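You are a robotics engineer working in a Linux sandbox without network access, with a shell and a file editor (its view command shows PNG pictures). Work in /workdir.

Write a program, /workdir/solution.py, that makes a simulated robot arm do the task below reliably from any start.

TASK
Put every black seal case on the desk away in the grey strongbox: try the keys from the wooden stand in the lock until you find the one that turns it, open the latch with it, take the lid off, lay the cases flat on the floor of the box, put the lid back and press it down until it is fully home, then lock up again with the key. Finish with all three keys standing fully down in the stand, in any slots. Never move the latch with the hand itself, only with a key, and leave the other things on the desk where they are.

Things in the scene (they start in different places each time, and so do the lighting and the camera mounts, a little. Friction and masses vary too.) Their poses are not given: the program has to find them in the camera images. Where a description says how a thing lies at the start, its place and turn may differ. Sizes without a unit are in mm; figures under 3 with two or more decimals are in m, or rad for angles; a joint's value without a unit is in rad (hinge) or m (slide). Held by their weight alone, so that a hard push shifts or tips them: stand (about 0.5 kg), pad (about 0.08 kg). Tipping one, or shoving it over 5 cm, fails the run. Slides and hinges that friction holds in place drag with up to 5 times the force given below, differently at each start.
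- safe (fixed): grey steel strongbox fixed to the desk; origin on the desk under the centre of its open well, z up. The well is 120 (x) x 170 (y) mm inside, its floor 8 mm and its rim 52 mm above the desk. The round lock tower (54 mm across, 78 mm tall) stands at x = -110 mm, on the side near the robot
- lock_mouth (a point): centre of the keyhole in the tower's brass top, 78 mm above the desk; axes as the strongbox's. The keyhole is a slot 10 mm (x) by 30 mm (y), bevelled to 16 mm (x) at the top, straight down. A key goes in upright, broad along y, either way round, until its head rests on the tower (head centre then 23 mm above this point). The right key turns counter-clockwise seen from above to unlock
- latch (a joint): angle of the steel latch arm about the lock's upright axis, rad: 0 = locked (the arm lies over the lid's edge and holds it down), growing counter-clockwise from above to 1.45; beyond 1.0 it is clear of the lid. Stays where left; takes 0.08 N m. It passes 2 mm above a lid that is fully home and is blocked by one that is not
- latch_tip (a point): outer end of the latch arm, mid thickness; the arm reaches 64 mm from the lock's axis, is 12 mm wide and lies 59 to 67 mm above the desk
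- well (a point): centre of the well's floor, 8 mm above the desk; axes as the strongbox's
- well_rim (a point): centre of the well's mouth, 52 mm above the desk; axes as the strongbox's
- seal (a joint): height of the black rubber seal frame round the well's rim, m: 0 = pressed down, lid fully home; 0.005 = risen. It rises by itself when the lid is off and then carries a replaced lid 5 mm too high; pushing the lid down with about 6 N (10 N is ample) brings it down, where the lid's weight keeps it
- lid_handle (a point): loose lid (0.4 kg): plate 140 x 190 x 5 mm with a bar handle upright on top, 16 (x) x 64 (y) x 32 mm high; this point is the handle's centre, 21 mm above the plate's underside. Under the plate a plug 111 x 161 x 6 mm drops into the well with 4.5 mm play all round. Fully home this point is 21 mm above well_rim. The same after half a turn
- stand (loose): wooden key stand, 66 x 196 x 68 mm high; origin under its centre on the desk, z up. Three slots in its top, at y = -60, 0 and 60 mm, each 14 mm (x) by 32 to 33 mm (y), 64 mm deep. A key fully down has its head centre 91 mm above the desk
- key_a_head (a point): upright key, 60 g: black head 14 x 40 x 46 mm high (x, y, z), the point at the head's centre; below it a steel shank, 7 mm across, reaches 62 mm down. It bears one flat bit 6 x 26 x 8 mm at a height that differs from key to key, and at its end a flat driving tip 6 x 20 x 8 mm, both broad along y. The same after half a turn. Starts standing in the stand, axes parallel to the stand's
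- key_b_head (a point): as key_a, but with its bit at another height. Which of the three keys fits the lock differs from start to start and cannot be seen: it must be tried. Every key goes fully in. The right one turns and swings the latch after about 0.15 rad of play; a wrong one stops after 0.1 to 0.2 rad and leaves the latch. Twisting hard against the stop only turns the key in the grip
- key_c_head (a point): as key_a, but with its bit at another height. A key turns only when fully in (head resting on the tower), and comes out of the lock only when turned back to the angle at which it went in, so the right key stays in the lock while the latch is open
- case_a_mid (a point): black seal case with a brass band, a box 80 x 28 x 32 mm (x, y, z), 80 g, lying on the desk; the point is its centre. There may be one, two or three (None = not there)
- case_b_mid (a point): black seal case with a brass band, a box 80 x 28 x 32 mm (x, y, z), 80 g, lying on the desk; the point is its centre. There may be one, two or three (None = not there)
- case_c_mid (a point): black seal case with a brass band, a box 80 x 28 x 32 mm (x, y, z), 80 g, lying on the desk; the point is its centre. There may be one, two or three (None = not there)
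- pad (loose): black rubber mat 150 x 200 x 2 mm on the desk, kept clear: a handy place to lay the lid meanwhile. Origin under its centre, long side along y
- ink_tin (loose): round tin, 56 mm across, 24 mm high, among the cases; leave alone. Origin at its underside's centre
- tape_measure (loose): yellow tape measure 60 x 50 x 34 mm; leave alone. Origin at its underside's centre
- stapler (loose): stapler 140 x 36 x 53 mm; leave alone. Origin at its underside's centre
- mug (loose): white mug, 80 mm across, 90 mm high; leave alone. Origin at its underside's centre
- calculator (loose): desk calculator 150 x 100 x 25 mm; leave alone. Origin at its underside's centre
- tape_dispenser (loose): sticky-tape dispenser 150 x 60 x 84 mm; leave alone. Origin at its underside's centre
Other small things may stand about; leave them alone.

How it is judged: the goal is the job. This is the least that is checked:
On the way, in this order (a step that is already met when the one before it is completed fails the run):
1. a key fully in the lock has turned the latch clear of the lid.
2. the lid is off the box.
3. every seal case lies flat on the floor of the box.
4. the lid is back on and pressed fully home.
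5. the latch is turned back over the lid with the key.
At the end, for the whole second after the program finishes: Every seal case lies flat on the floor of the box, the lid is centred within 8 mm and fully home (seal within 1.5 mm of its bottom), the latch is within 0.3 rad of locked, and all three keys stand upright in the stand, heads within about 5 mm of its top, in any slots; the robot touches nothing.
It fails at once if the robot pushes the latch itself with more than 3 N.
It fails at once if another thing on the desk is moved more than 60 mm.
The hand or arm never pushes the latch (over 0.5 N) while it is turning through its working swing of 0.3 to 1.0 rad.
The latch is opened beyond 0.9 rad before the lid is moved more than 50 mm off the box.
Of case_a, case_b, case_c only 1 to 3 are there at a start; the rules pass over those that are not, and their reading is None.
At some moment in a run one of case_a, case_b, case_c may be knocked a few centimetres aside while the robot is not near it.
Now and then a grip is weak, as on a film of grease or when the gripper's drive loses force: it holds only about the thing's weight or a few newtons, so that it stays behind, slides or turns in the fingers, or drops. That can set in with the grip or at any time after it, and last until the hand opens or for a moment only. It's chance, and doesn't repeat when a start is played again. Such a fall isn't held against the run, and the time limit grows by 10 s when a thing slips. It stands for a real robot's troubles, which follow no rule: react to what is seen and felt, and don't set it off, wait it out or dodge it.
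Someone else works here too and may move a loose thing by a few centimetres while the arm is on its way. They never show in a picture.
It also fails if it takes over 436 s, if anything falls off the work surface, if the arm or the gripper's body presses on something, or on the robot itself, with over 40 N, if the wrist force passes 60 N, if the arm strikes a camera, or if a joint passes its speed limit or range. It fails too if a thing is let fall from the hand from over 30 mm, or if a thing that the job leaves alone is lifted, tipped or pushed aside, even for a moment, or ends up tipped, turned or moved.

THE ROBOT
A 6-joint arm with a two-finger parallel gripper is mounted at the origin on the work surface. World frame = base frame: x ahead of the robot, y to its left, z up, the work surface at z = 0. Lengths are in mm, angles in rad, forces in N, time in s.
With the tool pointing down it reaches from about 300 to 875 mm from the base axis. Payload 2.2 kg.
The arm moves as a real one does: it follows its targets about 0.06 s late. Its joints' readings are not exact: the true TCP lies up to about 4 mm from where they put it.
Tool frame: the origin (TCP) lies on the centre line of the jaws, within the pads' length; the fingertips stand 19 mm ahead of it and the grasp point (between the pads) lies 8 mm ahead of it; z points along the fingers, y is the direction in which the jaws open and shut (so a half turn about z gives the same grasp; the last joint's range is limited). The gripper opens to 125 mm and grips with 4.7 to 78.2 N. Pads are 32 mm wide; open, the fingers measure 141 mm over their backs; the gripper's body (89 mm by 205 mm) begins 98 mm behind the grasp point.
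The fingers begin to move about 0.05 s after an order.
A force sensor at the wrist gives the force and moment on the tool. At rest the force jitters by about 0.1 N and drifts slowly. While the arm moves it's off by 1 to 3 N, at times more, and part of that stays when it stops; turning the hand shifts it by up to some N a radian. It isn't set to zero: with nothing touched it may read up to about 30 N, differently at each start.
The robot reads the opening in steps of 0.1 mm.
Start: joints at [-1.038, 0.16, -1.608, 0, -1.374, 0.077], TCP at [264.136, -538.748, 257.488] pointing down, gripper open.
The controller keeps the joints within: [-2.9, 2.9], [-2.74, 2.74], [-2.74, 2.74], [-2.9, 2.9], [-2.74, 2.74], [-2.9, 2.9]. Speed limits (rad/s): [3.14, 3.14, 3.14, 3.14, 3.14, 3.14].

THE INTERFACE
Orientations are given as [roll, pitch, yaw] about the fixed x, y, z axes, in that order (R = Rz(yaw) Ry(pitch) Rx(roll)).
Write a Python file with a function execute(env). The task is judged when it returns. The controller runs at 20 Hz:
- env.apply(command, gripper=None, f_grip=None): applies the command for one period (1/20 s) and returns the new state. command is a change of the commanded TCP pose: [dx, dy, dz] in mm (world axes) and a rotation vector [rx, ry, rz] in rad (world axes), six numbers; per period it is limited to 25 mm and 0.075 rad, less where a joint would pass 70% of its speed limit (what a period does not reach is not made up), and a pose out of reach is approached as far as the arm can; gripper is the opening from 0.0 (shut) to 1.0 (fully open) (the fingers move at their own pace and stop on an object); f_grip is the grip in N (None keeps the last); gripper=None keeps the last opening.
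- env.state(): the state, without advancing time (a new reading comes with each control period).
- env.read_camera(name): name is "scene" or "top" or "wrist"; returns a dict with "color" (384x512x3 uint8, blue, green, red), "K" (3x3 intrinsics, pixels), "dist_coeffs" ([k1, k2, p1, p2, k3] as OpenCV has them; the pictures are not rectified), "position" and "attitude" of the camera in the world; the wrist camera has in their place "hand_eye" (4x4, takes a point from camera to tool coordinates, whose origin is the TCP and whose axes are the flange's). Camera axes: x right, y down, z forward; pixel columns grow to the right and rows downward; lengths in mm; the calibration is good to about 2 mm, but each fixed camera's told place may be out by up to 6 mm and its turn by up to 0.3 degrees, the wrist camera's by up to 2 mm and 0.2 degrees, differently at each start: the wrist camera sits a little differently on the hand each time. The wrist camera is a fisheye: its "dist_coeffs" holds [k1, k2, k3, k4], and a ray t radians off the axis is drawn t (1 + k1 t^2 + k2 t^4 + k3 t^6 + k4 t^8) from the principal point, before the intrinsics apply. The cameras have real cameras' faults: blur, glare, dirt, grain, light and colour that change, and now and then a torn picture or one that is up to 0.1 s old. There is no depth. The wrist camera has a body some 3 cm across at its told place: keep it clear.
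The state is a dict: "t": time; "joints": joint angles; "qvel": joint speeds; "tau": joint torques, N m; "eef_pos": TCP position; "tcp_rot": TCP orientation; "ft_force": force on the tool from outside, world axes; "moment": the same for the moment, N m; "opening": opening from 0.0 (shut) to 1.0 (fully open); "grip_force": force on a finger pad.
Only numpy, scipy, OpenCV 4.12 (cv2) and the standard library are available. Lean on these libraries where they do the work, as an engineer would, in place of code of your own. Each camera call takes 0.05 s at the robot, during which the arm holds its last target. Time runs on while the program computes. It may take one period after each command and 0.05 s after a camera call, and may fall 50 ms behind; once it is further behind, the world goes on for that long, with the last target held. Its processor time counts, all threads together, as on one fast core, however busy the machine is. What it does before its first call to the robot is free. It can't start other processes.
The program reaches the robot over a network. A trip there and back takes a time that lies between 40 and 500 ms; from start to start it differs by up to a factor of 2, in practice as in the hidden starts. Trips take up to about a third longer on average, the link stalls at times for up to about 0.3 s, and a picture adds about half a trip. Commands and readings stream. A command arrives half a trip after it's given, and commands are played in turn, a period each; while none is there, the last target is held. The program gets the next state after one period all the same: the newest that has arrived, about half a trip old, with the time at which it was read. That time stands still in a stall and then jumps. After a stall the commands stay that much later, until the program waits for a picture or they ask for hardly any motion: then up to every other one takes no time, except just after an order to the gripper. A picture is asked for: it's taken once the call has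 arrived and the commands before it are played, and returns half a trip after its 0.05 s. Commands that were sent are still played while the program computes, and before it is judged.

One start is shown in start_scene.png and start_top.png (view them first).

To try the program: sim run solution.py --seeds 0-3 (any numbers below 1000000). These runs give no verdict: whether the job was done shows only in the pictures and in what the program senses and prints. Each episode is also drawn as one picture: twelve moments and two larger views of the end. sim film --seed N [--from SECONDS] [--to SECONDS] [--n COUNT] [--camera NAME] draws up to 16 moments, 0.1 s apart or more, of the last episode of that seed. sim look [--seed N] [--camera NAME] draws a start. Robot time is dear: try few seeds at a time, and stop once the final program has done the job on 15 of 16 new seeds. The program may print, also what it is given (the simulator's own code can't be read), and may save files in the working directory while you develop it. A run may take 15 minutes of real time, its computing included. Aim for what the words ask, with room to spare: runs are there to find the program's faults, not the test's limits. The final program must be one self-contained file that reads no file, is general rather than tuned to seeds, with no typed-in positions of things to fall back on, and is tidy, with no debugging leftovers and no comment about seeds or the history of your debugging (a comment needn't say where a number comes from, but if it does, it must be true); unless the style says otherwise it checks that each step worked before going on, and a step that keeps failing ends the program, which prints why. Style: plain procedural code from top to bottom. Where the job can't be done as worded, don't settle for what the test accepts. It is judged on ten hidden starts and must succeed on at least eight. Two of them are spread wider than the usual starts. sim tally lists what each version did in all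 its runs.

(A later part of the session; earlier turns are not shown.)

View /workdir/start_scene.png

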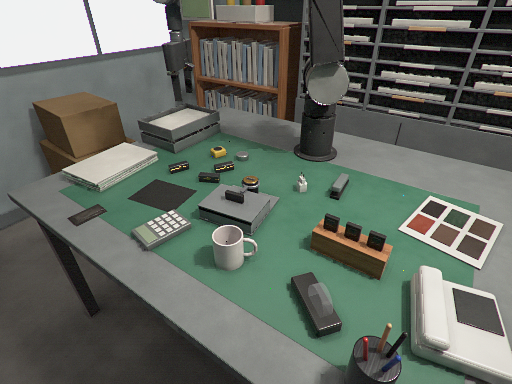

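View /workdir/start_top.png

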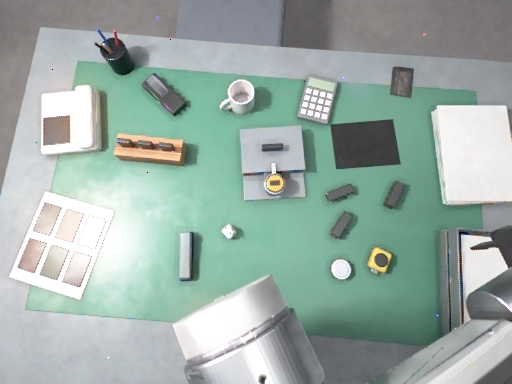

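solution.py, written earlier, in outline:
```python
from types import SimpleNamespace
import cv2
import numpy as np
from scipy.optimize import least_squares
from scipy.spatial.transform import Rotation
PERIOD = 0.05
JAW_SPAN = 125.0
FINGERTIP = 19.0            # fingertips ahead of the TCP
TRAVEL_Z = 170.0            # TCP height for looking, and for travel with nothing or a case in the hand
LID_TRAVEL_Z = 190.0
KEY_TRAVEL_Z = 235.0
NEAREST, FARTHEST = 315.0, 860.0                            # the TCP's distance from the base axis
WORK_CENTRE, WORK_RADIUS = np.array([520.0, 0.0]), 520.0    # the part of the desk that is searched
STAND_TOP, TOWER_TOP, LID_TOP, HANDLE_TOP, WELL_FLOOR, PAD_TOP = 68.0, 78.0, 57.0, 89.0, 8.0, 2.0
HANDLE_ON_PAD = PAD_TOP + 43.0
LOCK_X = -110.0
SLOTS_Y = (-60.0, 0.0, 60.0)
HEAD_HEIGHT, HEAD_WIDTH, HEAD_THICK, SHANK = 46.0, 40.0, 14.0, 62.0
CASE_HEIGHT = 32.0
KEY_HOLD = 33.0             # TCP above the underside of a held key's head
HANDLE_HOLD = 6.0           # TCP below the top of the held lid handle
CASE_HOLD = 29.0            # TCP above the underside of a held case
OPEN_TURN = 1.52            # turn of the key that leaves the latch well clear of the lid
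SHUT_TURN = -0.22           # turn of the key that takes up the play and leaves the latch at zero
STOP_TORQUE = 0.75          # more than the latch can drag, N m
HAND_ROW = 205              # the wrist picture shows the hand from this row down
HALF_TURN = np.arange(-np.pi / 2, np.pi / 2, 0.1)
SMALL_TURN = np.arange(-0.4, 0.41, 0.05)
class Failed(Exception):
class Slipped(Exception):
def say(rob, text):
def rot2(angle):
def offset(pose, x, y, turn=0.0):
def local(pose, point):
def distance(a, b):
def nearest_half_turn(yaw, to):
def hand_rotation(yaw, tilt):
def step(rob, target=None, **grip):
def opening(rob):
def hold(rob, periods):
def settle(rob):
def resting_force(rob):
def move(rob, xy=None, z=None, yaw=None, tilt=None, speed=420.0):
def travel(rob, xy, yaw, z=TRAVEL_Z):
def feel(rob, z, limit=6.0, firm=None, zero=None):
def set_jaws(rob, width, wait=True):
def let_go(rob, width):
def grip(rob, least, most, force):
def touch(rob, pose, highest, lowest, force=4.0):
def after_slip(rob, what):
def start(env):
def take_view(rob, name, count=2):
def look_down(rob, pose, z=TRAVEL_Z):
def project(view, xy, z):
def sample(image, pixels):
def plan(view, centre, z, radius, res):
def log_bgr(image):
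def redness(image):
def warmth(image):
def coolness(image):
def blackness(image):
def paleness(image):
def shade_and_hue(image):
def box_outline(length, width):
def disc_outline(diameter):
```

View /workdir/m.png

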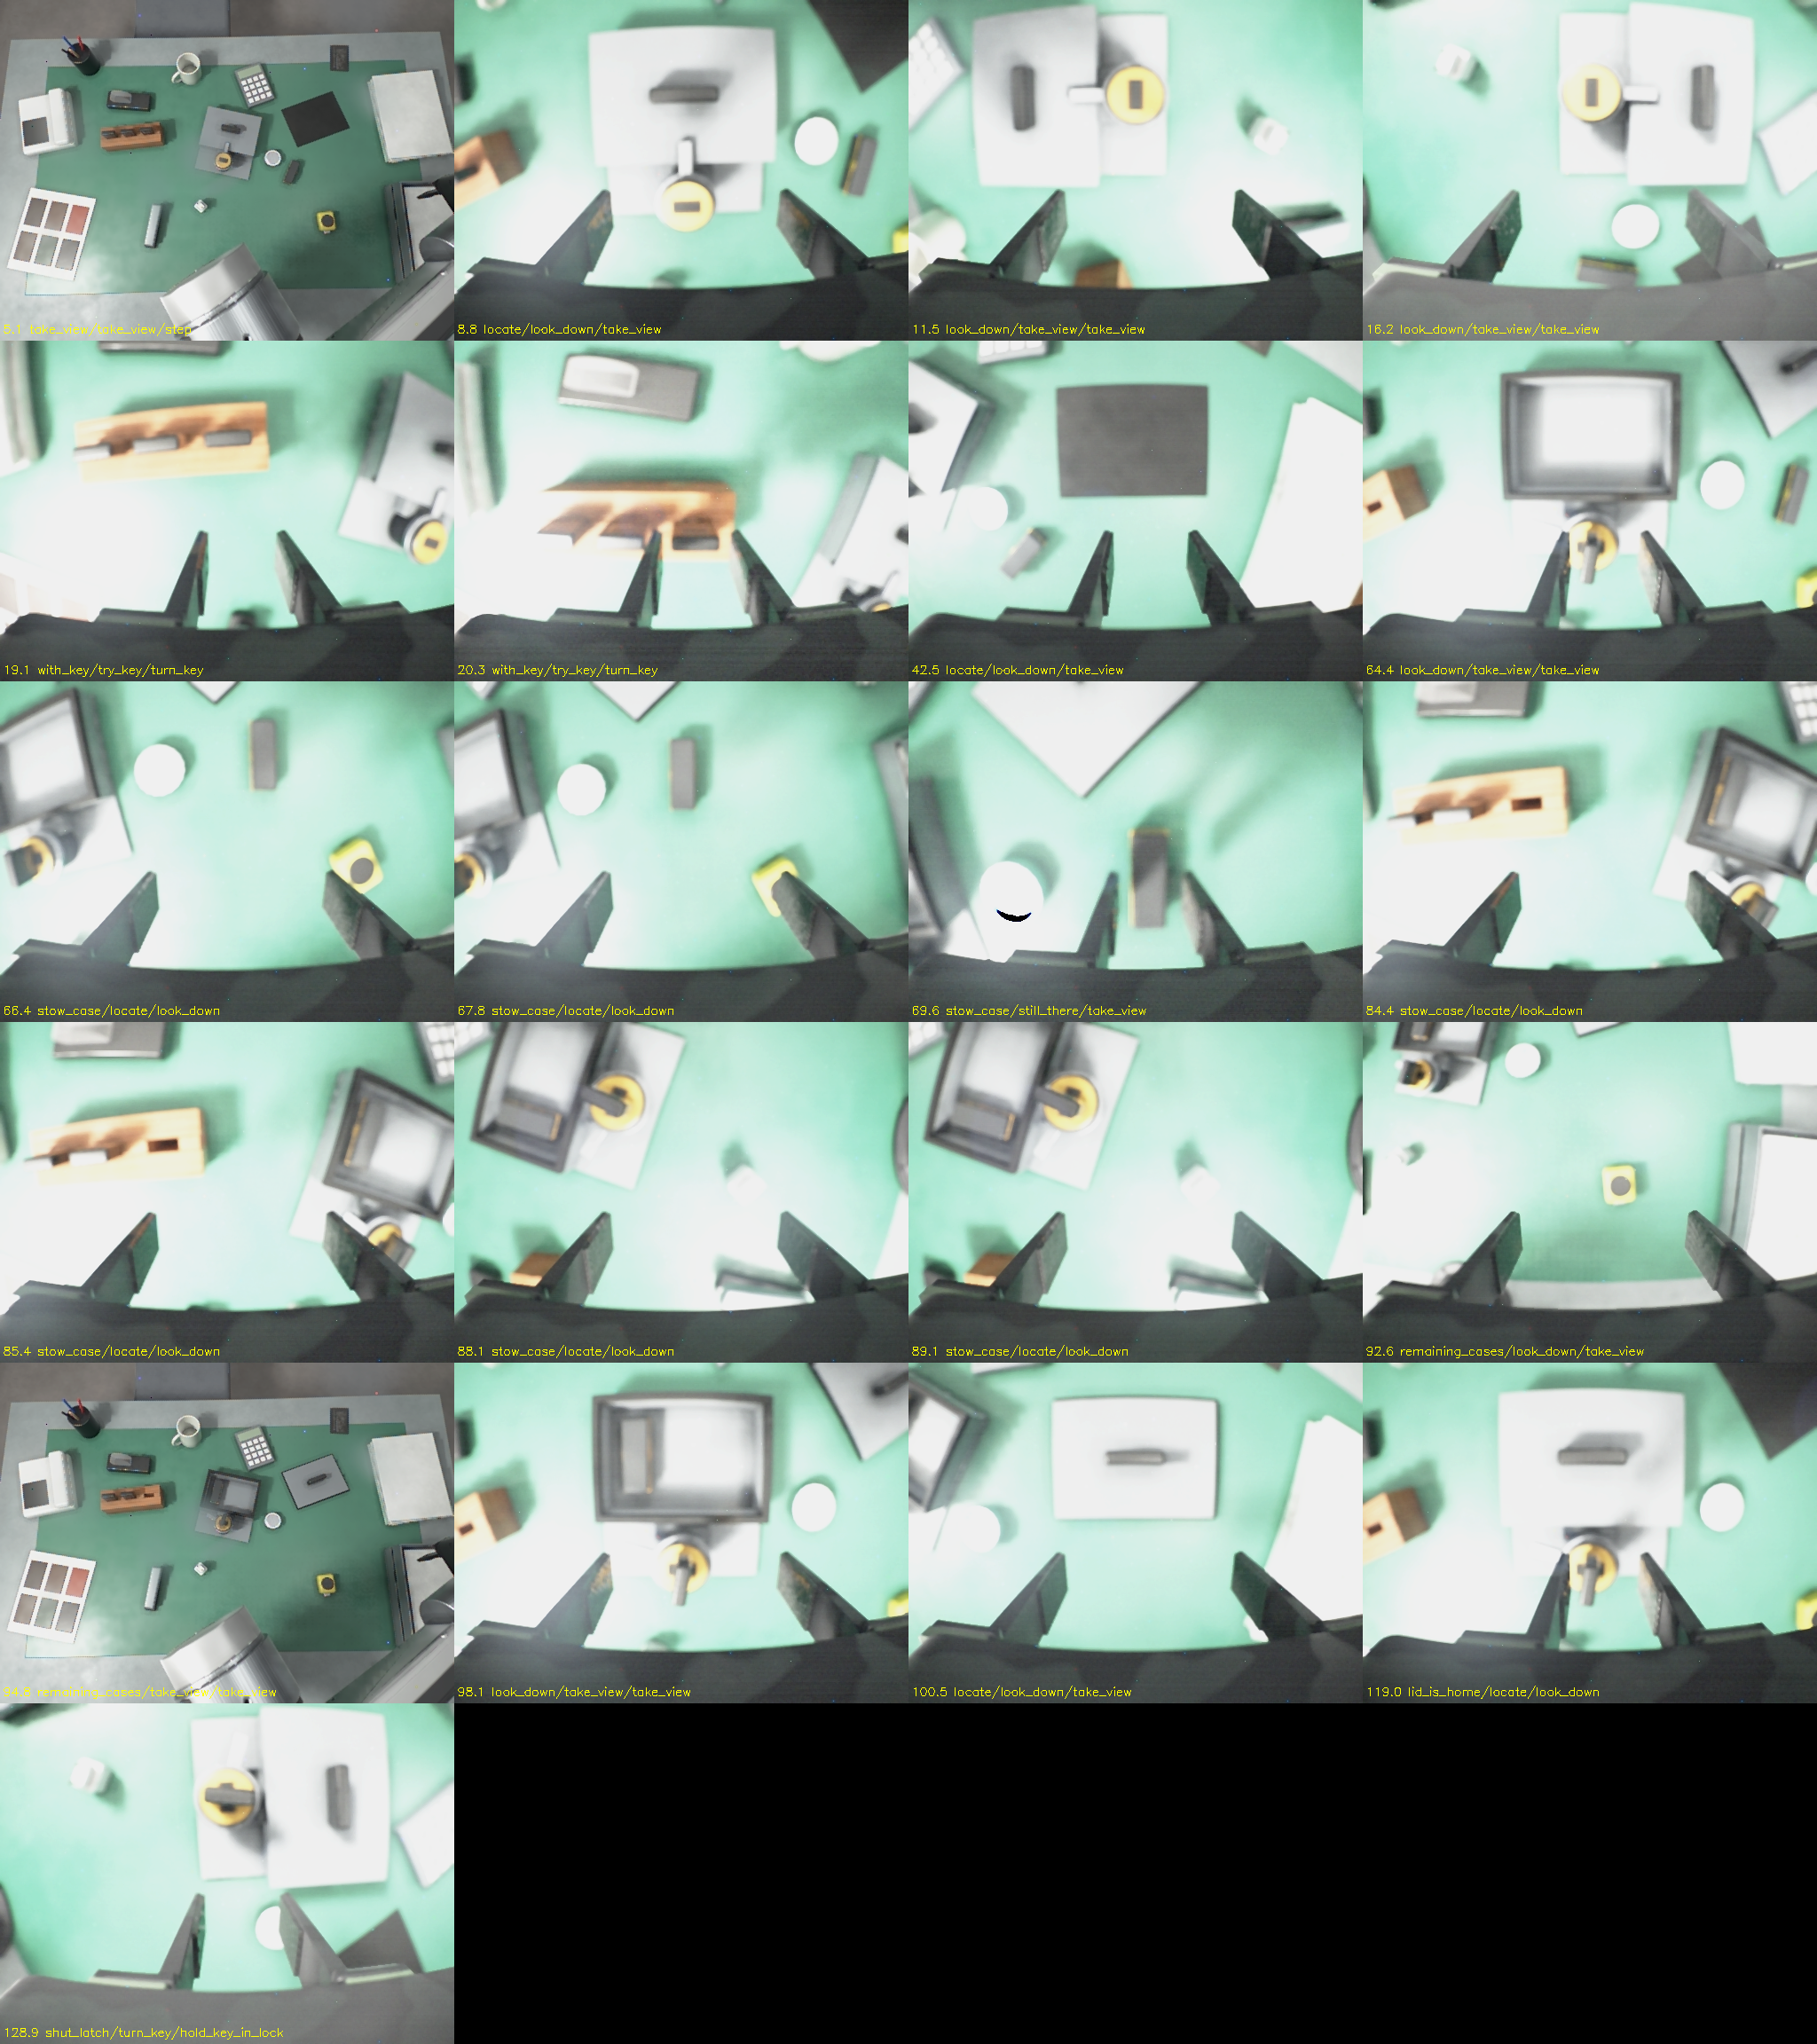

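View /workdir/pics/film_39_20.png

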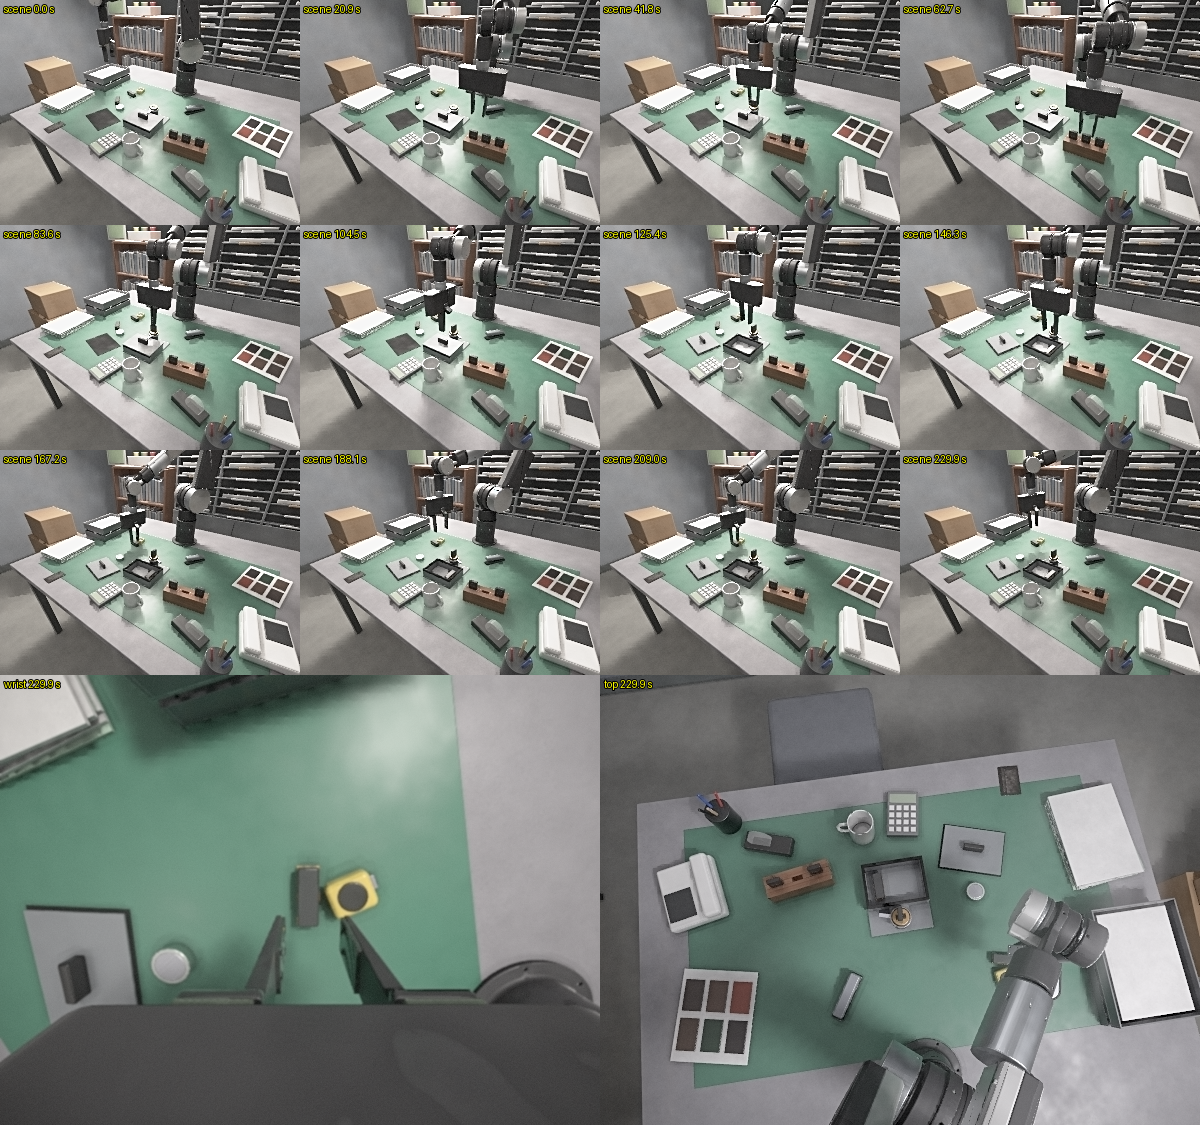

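```bash
cd /workdir; python3 - <<'E'
import pickle,numpy as np
for s in (0,11,18,20):
    log,views=pickle.load(open(f'd/r{s}.pkl','rb'))
    prev=None
    for names,cmd,k,st in log:
        cur=(round(st['opening']*125,1),round(st['grip_force']/3))
        if cur!=prev and st['grip_force']>0.3 and 'grip' not in names: print(s,round(st['t'],2),names[-3:-1],cur[0],round(st['grip_force'],1),st['eef_pos'].round(),round(st['moment'][2],2))
        prev=cur
E
cat > off.py <<'E'
import pickle,numpy as np,cv2,importlib,sys
import solution as S
from types import SimpleNamespace as N
np.set_printoptions(precision=2,suppress=True,linewidth=220)
def views(s):
    log,V=pickle.load(open(f'd/r{s}.pkl','rb')); out=[]
    for t,names,cmd,held,v in V:
        v=N(**v); v.image=v.image.astype('f4'); out.append((t,names,cmd,v))
    return out
E
cat > t1.py <<'E'
from off import *
from scipy.spatial.transform import Rotation
for s in range(24):
    cs=pickle.load(open(f'd/top{s}.pkl','rb'))['top']; c=cs[0]
    v=N(K=c['K'],dist=c['dist_coeffs'],fisheye=False,image=np.mean([k['color'] for k in cs],0).astype('f4'),pos=c['position'],rot=Rotation.from_euler('xyz',c['attitude']).as_matrix())
    (safe,a),=S.search(v,S.FAR_SAFE,S.WORK_CENTRE,65,330,S.HALF_TURN);(pad,c),=S.search(v,S.FAR_PAD,S.WORK_CENTRE,2,520,S.HALF_TURN)
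    S.blank(v,pad,160,210,2)
    m=S.search(v,S.FAR_CASE,S.WORK_CENTRE,22,520,S.HALF_TURN,10)
    print(s,round(a,2),[(int(p[0]),int(p[1]),round(float(sc),2)) for p,sc in m if 295<np.hypot(*p[:2])<860 and not (abs(S.local(safe,p)[1])<105 and -160<S.local(safe,p)[0]<95)][:5])
E
python3 t1.py
```

```bash
cd /workdir; cat > t2.py <<'E'
from off import *
def nm(f): 
    lo,hi=np.percentile(f,[1,99]); return np.dstack([np.clip((f-lo)/(hi-lo),0,1)*255]*3)
rows=[];r2=[]
def dull(im):
    b,g,r=S.log_bgr(im); return b-2*r
K2=S.model(dull,[(0,0,14,40,1)],(13,19),1,S.box_outline(14,40))
for s in (0,6,11,18,20):
    V=views(s)
    for t,names,cmd,v in V:
        if 'take_key_in_lock' in names or ('lock_up' in names and 'locate' in names):
            c=np.r_[v.pos[:2],0]
            im=S.plan(v,c,124,30,.3); rows.append(np.hstack([im*255/im.max(),nm(S.coolness(im)),nm(dull(im))]))
            for M in (S.KEY_HEAD,K2):
                (p,sc),=S.search(v,M,c,124,6,np.arange(-.6,2.5,.05)); q,sh,sw=S.fit(v,M,p,124)
                print(s,t,'hand',round(cmd[3],2),p-c,round(sc,2),q-c,round(sh,2),round(sw,2))
    W=[x for x in V if x[1][1:3]==['stow_cases','look_down']]
    for t,names,cmd,v in W[-1:]:
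        c=np.r_[v.pos[:2],cmd[3]]
        im=S.plan(v,c,40,100,1); e=S.plan(W[0][3],c,40,100,1)
        r2.append(np.hstack([im*255/im.max(),nm(S.warmth(im)),nm(S.blackness(im)),nm(S.blackness(im)-S.blackness(e))]))
        for p,sc in S.search(v,S.DARK_CASE,c,40,70,S.HALF_TURN,4): print('   well',s,S.local(c,p),round(p[2]-c[2],2),round(sc,2),S.fit(v,S.DARK_CASE,p,40)[1:])
a=np.vstack(rows);b=np.vstack(r2)
cv2.imwrite('m.png',np.hstack([a,b]).clip(0,255).astype('u1'))
E
python3 t2.py
```

View /workdir/m.png

```text
0 39.38 ['let_go', 'set_jaws'] 39.8 30.0 [461.  16. 107.] -0.5
0 47.51 ['touch', 'feel'] 0.5 2.7 [567.  -9. 109.] 0.11
0 47.66 ['touch', 'feel'] 0.5 5.3 [567.  -9. 109.] 0.1
0 47.81 ['touch', 'move'] 0.5 8.2 [568.  -9. 109.] 0.1
0 48.01 ['carry_lid', 'set_jaws'] 0.5 1.8 [567.  -9. 109.] 0.1
0 61.21 ['let_go', 'set_jaws'] 15.9 30.0 [ 620. -310.   39.] 0.04
0 81.72 ['let_go', 'set_jaws'] 27.9 29.9 [581.  39.  37.] 0.01
0 108.72 ['carry_lid', 'move'] 15.9 35.1 [ 617. -308.   49.] 0.1
0 108.77 ['carry_lid', 'move'] 15.9 45.0 [ 618. -308.   49.] 0.09
0 115.32 ['let_go', 'set_jaws'] 15.9 30.0 [568.  -9.  88.] 0.02
0 123.36 ['touch', 'feel'] 0.5 2.7 [567. -11. 109.] 0.1
0 123.51 ['touch', 'feel'] 0.5 5.3 [567. -11. 109.] 0.1
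0 123.66 ['touch', 'move'] 0.5 8.1 [567. -11. 109.] 0.11
0 123.86 ['take_key_in_lock', 'set_jaws'] 0.5 1.7 [567. -11. 109.] 0.11
0 138.78 ['shut_latch', 'turn_key'] 40.0 35.0 [461.  17. 109.] 0.72
0 139.03 ['turn_key', 'move'] 40.2 35.0 [461.  17. 109.] 1.39
0 139.12 ['turn_key', 'move'] 40.3 35.0 [461.  17. 109.] 1.3
0 139.18 ['turn_key', 'move'] 40.4 35.0 [461.  17. 109.] 1.21
0 139.28 ['turn_key', 'move'] 40.3 35.0 [461.  17. 109.] 0.74
0 140.78 ['try_key', 'turn_key'] 40.2 35.0 [461.  17. 109.] -0.4
0 143.22 ['let_go', 'set_jaws'] 40.3 30.0 [461.  17. 109.] -0.51
11 39.04 ['let_go', 'set_jaws'] 39.8 30.0 [441.  34. 107.] -0.07
11 47.14 ['touch', 'feel'] 0.5 1.8 [547.   9. 109.] -0.09
11 47.34 ['touch', 'feel'] 0.5 5.4 [547.   9. 109.] -0.08
11 47.49 ['touch', 'move'] 0.5 8.4 [547.   9. 109.] -0.08
11 47.69 ['carry_lid', 'set_jaws'] 0.5 1.7 [547.   9. 109.] -0.09
11 60.59 ['let_go', 'set_jaws'] 15.9 30.0 [ 655. -246.   39.] -0.11
11 82.03 ['let_go', 'set_jaws'] 27.9 30.0 [560.  58.  37.] 0.05
11 113.84 ['let_go', 'set_jaws'] 15.9 30.0 [548.   9.  83.] -0.18
11 121.85 ['touch', 'feel'] 0.5 1.7 [546.   7. 109.] -0.08
11 122.05 ['touch', 'feel'] 0.5 5.5 [546.   7. 109.] -0.09
11 122.2 ['touch', 'move'] 0.5 8.4 [546.   7. 109.] -0.09
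11 122.4 ['take_key_in_lock', 'set_jaws'] 0.5 1.7 [546.   7. 109.] -0.09
11 151.09 ['let_go', 'set_jaws'] 39.8 30.0 [587. 272.  99.] 0.06
18 52.1 ['let_go', 'set_jaws'] 39.8 30.0 [569. 317.  97.] 0.41
18 76.22 ['let_go', 'set_jaws'] 39.8 30.0 [450.  48. 107.] -0.16
18 76.27 ['let_go', 'set_jaws'] 40.2 3.0 [451.  48. 107.] 0.02
18 84.74 ['touch', 'feel'] 0.5 1.7 [558.  26. 109.] -0.21
18 84.84 ['touch', 'feel'] 0.5 4.6 [558.  26. 109.] -0.21
18 85.04 ['touch', 'move'] 0.5 8.0 [558.  26. 109.] -0.21
18 85.24 ['carry_lid', 'move'] 0.5 1.8 [557.  26. 109.] -0.2
18 99.49 ['let_go', 'set_jaws'] 15.9 30.0 [ 542. -354.   39.] -0.07
18 120.32 ['let_go', 'set_jaws'] 27.9 30.0 [569.  75.  37.] 0.32
18 139.16 ['let_go', 'set_jaws'] 27.9 30.0 [559.  26.  37.] 0.32
18 168.37 ['let_go', 'set_jaws'] 15.9 29.9 [558.  26.  83.] -0.3
18 176.75 ['touch', 'feel'] 0.5 2.4 [556.  24. 109.] -0.2
18 176.9 ['touch', 'feel'] 0.5 5.1 [556.  24. 109.] -0.2
18 177.05 ['touch', 'move'] 0.5 7.7 [556.  24. 109.] -0.22
18 177.25 ['take_key_in_lock', 'set_jaws'] 0.5 3.7 [556.  24. 109.] -0.21
18 207.85 ['let_go', 'set_jaws'] 39.8 30.0 [550. 374.  99.] 0.38
20 57.92 ['let_go', 'set_jaws'] 39.8 30.0 [613. 230. 101.] 0.24
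20 65.94 ['take_key_from_stand', 'move'] 39.8 29.6 [604. 289. 106.] 0.25
20 65.99 ['take_key_from_stand', 'move'] 39.8 28.2 [604. 289. 110.] 0.24
20 83.49 ['touch', 'feel'] 0.5 2.5 [443.   5. 144.] 0.24
20 83.64 ['touch', 'feel'] 0.5 5.1 [444.   5. 144.] 0.24
20 83.84 ['touch', 'move'] 0.5 8.2 [445.   5. 144.] 0.24
20 83.94 ['travel', 'move'] 0.5 7.3 [445.   5. 144.] 0.23
20 83.99 ['travel', 'move'] 0.5 2.0 [444.   5. 144.] 0.25
20 98.25 ['let_go', 'set_jaws'] 39.8 30.0 [443.   4. 109.] -0.33
20 107.02 ['touch', 'feel'] 0.5 3.0 [553.   7. 109.] -0.03
20 107.12 ['touch', 'feel'] 0.5 5.0 [553.   6. 109.] -0.04
20 107.32 ['touch', 'move'] 0.5 8.3 [553.   6. 109.] -0.04
20 107.47 ['carry_lid', 'set_jaws'] 0.5 10.7 [553.   6. 109.] -0.04
20 107.52 ['carry_lid', 'move'] 0.5 8.4 [553.   6. 109.] -0.04
20 107.57 ['carry_lid', 'move'] 0.5 1.7 [553.   6. 109.] -0.03
20 122.22 ['let_go', 'set_jaws'] 15.9 29.9 [ 632. -249.   39.] -0.12
20 122.27 ['let_go', 'set_jaws'] 16.2 0.4 [ 632. -249.   39.] -0.1
20 145.01 ['let_go', 'set_jaws'] 27.9 29.9 [554.  56.  37.] 0.23
20 154.53 ['carry_case', 'feel'] 46.0 3.4 [ 281. -280.   54.] -0.09
20 154.63 ['carry_case', 'feel'] 46.0 5.9 [ 281. -280.   54.] -0.16
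20 154.68 ['let_go', 'set_jaws'] 46.0 7.7 [ 281. -280.   54.] -0.19
20 154.78 ['let_go', 'move'] 46.0 11.7 [ 281. -280.   54.] -0.22
20 154.83 ['let_go', 'move'] 46.0 13.8 [ 281. -280.   53.] -0.26
20 154.98 ['let_go', 'move'] 46.0 6.9 [ 281. -280.   54.] -0.16
20 155.03 ['let_go', 'move'] 46.0 1.7 [ 281. -280.   54.] -0.09
20 160.71 ['carry_case', 'feel'] 46.0 4.4 [ 280. -280.   54.] -0.13
20 160.76 ['carry_case', 'feel'] 46.0 6.7 [ 280. -280.   54.] -0.18
20 160.81 ['let_go', 'set_jaws'] 46.0 8.8 [ 280. -280.   54.] -0.2
20 160.86 ['let_go', 'move'] 46.0 10.9 [ 280. -280.   54.] -0.22
20 160.96 ['let_go', 'move'] 46.0 15.0 [ 281. -280.   53.] -0.25
20 161.01 ['let_go', 'move'] 46.0 16.9 [ 281. -280.   53.] -0.28
20 161.06 ['let_go', 'move'] 46.0 11.9 [ 281. -280.   54.] -0.23
20 161.11 ['let_go', 'move'] 46.0 2.9 [ 280. -280.   54.] -0.11
20 166.77 ['carry_case', 'feel'] 46.0 4.4 [ 281. -281.   54.] -0.13
20 166.82 ['carry_case', 'feel'] 46.0 6.8 [ 281. -281.   54.] -0.16
20 166.87 ['let_go', 'set_jaws'] 46.0 8.8 [ 281. -281.   54.] -0.18
20 166.92 ['let_go', 'move'] 46.0 10.8 [ 281. -281.   54.] -0.21
20 167.02 ['let_go', 'move'] 46.0 14.9 [ 281. -281.   53.] -0.26
20 167.07 ['let_go', 'move'] 46.0 16.9 [ 281. -281.   53.] -0.28
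20 167.12 ['let_go', 'move'] 46.0 11.9 [ 281. -281.   54.] -0.24
20 167.17 ['let_go', 'move'] 46.0 2.9 [ 281. -281.   54.] -0.13
20 172.84 ['carry_case', 'feel'] 46.0 4.4 [ 281. -281.   54.] -0.13
20 172.89 ['carry_case', 'feel'] 46.0 6.8 [ 281. -281.   54.] -0.18
20 172.94 ['let_go', 'set_jaws'] 46.0 8.8 [ 281. -281.   54.] -0.19
20 172.99 ['let_go', 'move'] 46.0 10.8 [ 281. -281.   54.] -0.21
20 173.09 ['let_go', 'move'] 46.0 14.9 [ 281. -281.   53.] -0.26
20 173.14 ['let_go', 'move'] 46.0 16.9 [ 281. -281.   53.] -0.27
20 173.19 ['let_go', 'move'] 46.0 11.9 [ 281. -281.   54.] -0.24
20 173.24 ['let_go', 'move'] 46.0 3.0 [ 281. -281.   54.] -0.12
20 178.92 ['carry_case', 'feel'] 46.0 4.4 [ 281. -281.   54.] -0.14
20 178.97 ['carry_case', 'feel'] 46.0 6.7 [ 281. -281.   54.] -0.17
20 179.02 ['let_go', 'set_jaws'] 46.0 8.8 [ 281. -281.   54.] -0.18
20 179.07 ['let_go', 'move'] 46.0 10.8 [ 281. -281.   54.] -0.2
20 179.17 ['let_go', 'move'] 46.0 14.9 [ 281. -281.   53.] -0.27
20 179.22 ['let_go', 'move'] 46.0 16.9 [ 281. -281.   53.] -0.28
20 179.27 ['let_go', 'move'] 46.0 11.9 [ 281. -281.   54.] -0.23
20 179.32 ['let_go', 'move'] 46.0 2.9 [ 281. -281.   54.] -0.12
20 184.98 ['carry_case', 'feel'] 46.0 4.5 [ 281. -281.   54.] -0.12
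20 185.03 ['carry_case', 'feel'] 46.0 6.8 [ 281. -281.   54.] -0.16
20 185.08 ['let_go', 'set_jaws'] 46.0 8.8 [ 281. -281.   54.] -0.18
20 185.13 ['let_go', 'move'] 46.0 10.9 [ 281. -281.   54.] -0.21
20 185.23 ['let_go', 'move'] 46.0 15.0 [ 281. -281.   53.] -0.24
20 185.28 ['let_go', 'move'] 46.0 16.9 [ 281. -281.   53.] -0.28
20 185.33 ['let_go', 'move'] 46.0 11.9 [ 281. -281.   54.] -0.22
20 185.38 ['let_go', 'move'] 46.0 2.9 [ 281. -281.   54.] -0.12
20 191.06 ['carry_case', 'feel'] 46.0 4.5 [ 281. -281.   54.] -0.12
20 191.11 ['carry_case', 'feel'] 46.0 6.8 [ 281. -281.   54.] -0.16
20 191.16 ['let_go', 'set_jaws'] 46.0 8.8 [ 281. -281.   54.] -0.19
20 191.21 ['let_go', 'move'] 46.0 10.9 [ 281. -281.   54.] -0.21
20 191.31 ['let_go', 'move'] 46.0 15.0 [ 281. -281.   53.] -0.26
20 191.36 ['let_go', 'move'] 46.0 16.9 [ 281. -281.   53.] -0.28
20 191.41 ['let_go', 'move'] 46.0 11.9 [ 281. -281.   54.] -0.23
20 191.46 ['let_go', 'move'] 46.0 3.0 [ 281. -281.   54.] -0.11
20 197.12 ['carry_case', 'feel'] 46.0 4.5 [ 280. -281.   54.] -0.14
20 197.22 ['let_go', 'set_jaws'] 46.0 8.9 [ 281. -281.   54.] -0.18
20 197.28 ['let_go', 'move'] 46.0 10.9 [ 281. -281.   54.] -0.22
20 197.38 ['let_go', 'move'] 46.0 15.0 [ 281. -281.   53.] -0.25
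20 197.43 ['let_go', 'move'] 46.0 17.0 [ 281. -281.   53.] -0.28
20 197.47 ['let_go', 'move'] 46.0 11.9 [ 281. -281.   54.] -0.23
20 197.53 ['let_go', 'move'] 46.0 3.0 [ 280. -281.   54.] -0.11
20 203.2 ['carry_case', 'feel'] 46.0 4.5 [ 281. -281.   54.] -0.12
20 203.24 ['carry_case', 'feel'] 46.0 6.3 [ 281. -281.   54.] -0.16
20 203.29 ['let_go', 'set_jaws'] 46.0 8.5 [ 281. -281.   54.] -0.18
20 203.35 ['let_go', 'move'] 46.0 10.9 [ 281. -281.   54.] -0.21
20 203.45 ['let_go', 'move'] 46.0 15.0 [ 281. -281.   53.] -0.27
20 203.5 ['let_go', 'move'] 46.0 17.0 [ 281. -281.   53.] -0.28
20 203.55 ['let_go', 'move'] 46.0 11.9 [ 281. -281.   54.] -0.23
20 203.6 ['let_go', 'move'] 46.0 3.0 [ 281. -281.   54.] -0.12
20 209.27 ['carry_case', 'feel'] 46.0 4.6 [ 280. -281.   54.] -0.12
20 209.37 ['let_go', 'set_jaws'] 46.0 8.9 [ 280. -281.   54.] -0.18
20 209.41 ['let_go', 'move'] 46.0 10.6 [ 281. -281.   54.] -0.21
20 209.52 ['let_go', 'move'] 46.0 15.0 [ 281. -282.   53.] -0.26
20 209.57 ['let_go', 'move'] 46.0 17.0 [ 281. -282.   53.] -0.27
20 209.62 ['let_go', 'move'] 46.0 12.0 [ 281. -282.   54.] -0.22
20 209.67 ['let_go', 'move'] 46.0 3.0 [ 280. -281.   54.] -0.12
20 215.35 ['carry_case', 'feel'] 46.0 4.5 [ 281. -280.   54.] -0.14
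20 215.4 ['carry_case', 'feel'] 46.0 6.8 [ 281. -280.   54.] -0.17
20 215.45 ['let_go', 'set_jaws'] 46.0 8.9 [ 281. -280.   54.] -0.17
20 215.5 ['let_go', 'move'] 46.0 10.9 [ 281. -281.   54.] -0.21
20 215.6 ['let_go', 'move'] 46.0 15.0 [ 281. -281.   53.] -0.25
20 215.65 ['let_go', 'move'] 46.0 17.0 [ 281. -281.   53.] -0.27
20 215.7 ['let_go', 'move'] 46.0 12.0 [ 281. -281.   54.] -0.23
20 215.75 ['let_go', 'move'] 46.0 3.0 [ 281. -280.   54.] -0.11
20 221.43 ['carry_case', 'feel'] 46.0 1.9 [ 280. -280.   54.] -0.11
20 221.53 ['carry_case', 'feel'] 46.0 6.4 [ 280. -280.   54.] -0.16
20 221.57 ['let_go', 'set_jaws'] 46.0 8.7 [ 280. -280.   54.] -0.18
20 221.62 ['let_go', 'move'] 46.0 10.8 [ 280. -280.   54.] -0.19
20 221.72 ['let_go', 'move'] 46.0 14.9 [ 280. -280.   53.] -0.24
20 221.78 ['let_go', 'move'] 46.0 16.9 [ 280. -280.   53.] -0.28
20 221.82 ['let_go', 'move'] 46.0 11.7 [ 280. -280.   54.] -0.22
20 221.88 ['let_go', 'move'] 46.0 2.7 [ 280. -280.   54.] -0.1
20 227.54 ['carry_case', 'feel'] 46.0 4.6 [ 280. -281.   54.] -0.14
20 227.64 ['let_go', 'set_jaws'] 46.0 8.9 [ 281. -281.   54.] -0.19
20 227.69 ['let_go', 'move'] 46.0 11.0 [ 281. -281.   54.] -0.2
20 227.79 ['let_go', 'move'] 46.0 15.1 [ 281. -281.   53.] -0.26
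20 227.84 ['let_go', 'move'] 46.0 17.1 [ 281. -281.   53.] -0.28
20 227.89 ['let_go', 'move'] 46.0 12.0 [ 281. -281.   54.] -0.23
20 227.94 ['let_go', 'move'] 46.0 3.0 [ 280. -281.   54.] -0.11
20 227.98 ['let_go', 'move'] 46.0 0.5 [ 280. -281.   54.] -0.08
0 0.69 [(433, -216, 0.91), (241, 231, 0.75), (292, 222, 0.7), (595, -126, 0.67), (586, 357, 0.67)]
1 0.84 [(454, -279, 0.93), (415, -165, 0.93), (379, -270, 0.92), (325, 93, 0.75), (838, 147, 0.72)]
2 0.79 [(400, -378, 0.89), (280, 147, 0.73), (730, -147, 0.7), (430, 345, 0.68), (304, -336, 0.67)]
3 0.75 [(376, -285, 0.9), (247, -303, 0.73), (622, 285, 0.72), (721, 306, 0.69), (541, 516, 0.68)]
4 0.83 [(463, -288, 0.93), (478, -411, 0.93), (751, 135, 0.7), (574, 297, 0.66), (574, 366, 0.66)]
5 0.81 [(391, -282, 0.91), (343, -426, 0.9), (559, -399, 0.87), (319, 255, 0.75), (604, -81, 0.72)]
6 0.72 [(454, -162, 0.95), (409, -312, 0.91), (697, 360, 0.68), (712, 267, 0.67), (286, -321, 0.62)]
7 0.65 [(532, -429, 0.87), (472, -333, 0.85), (730, -39, 0.75), (703, 339, 0.67), (694, 273, 0.65)]
8 0.78 [(574, -246, 0.94), (415, -378, 0.92), (442, -189, 0.92), (565, 279, 0.7), (559, 156, 0.67)]
9 0.74 [(418, -192, 0.88), (331, 84, 0.78), (367, 180, 0.7), (493, 378, 0.7), (475, 441, 0.66)]
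10 0.75 [(466, -210, 0.92), (310, -330, 0.9), (433, -309, 0.89), (334, 177, 0.68), (742, 111, 0.66)]
11 0.81 [(400, -291, 0.94), (736, 114, 0.7), (319, 102, 0.67), (268, 231, 0.67), (685, 402, 0.66)]
12 0.78 [(604, -303, 0.89), (283, -321, 0.85), (445, -198, 0.81), (496, -516, 0.74), (580, 162, 0.71)]
13 0.76 [(385, -327, 0.88), (268, 273, 0.79), (598, -72, 0.76), (220, 276, 0.73), (592, 348, 0.67)]
14 0.64 [(349, -237, 0.86), (451, -288, 0.86), (418, -405, 0.83), (298, 105, 0.7), (523, -519, 0.67)]
15 0.74 [(376, -213, 0.9), (472, -273, 0.82), (298, 261, 0.72), (619, -510, 0.69), (523, -519, 0.68)]
16 0.72 [(373, -264, 0.82), (598, 111, 0.73), (451, 510, 0.68), (424, 414, 0.68), (688, 402, 0.67)]
17 0.71 [(451, -195, 0.91), (283, 243, 0.76), (550, -123, 0.75), (511, -453, 0.75), (406, 240, 0.72)]
18 0.87 [(328, -315, 0.95), (400, -423, 0.94), (538, -168, 0.71), (307, 96, 0.68), (232, -309, 0.68)]
19 0.66 [(409, -240, 0.85), (505, -513, 0.79), (268, -303, 0.72), (601, -504, 0.72), (577, 345, 0.69)]
20 0.72 [(442, -315, 0.94), (307, -300, 0.9), (502, -444, 0.75), (727, -363, 0.64)]
21 0.67 [(457, -378, 0.93), (496, -261, 0.89), (367, -276, 0.88), (727, 414, 0.7)]
22 0.65 [(484, -276, 0.92), (691, -126, 0.77), (247, -312, 0.73), (622, 276, 0.71), (694, 96, 0.66)]
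23 0.68 [(364, -333, 0.91), (409, -174, 0.89), (445, -306, 0.88), (670, 366, 0.72), (715, -99, 0.7)]
```

```text
0 128.875 hand 1.27 [ 5.  -1.   1.2] 0.39 [ 2.67 -0.89  1.19] 0.65 -1.21
0 128.875 hand 1.27 [ 2.  -2.   1.2] 0.59 [ 2.55 -0.94  1.2 ] 0.74 -0.78
6 159.05 hand 1.49 [4.   1.   1.45] 0.56 [2.62 0.83 1.44] 0.68 -0.65
6 159.05 hand 1.49 [2.   0.   1.45] 0.76 [2.61 0.75 1.45] 0.79 -0.57
11 127.4083 hand 1.27 [ 5.   -1.    1.25] 0.52 [2.93 0.02 1.25] 0.62 -1.04
11 127.4083 hand 1.27 [3.   0.   1.25] 0.75 [2.82 0.13 1.25] 0.71 -0.82
18 182.325 hand 1.29 [3.   0.   1.25] 0.54 [2.45 0.28 1.22] 0.65 -0.77
18 182.325 hand 1.29 [2.  0.  1.2] 0.74 [2.58 0.26 1.22] 0.68 -0.73
20 85.95 hand 0.01 [ 1. -5.  0.] 0.56 [ 1.36 -2.19  0.01] 0.82 -0.78
20 85.95 hand 0.01 [ 1. -2.  0.] 0.91 [ 1.3  -1.9   0.02] 0.85 -0.6
Traceback (most recent call last):
  File "/workdir/t2.py", line 23, in <module>
    a=np.vstack(rows);b=np.vstack(r2)
                        ~~~~~~~~~^^^^
ValueError: need at least one array to concatenate
```

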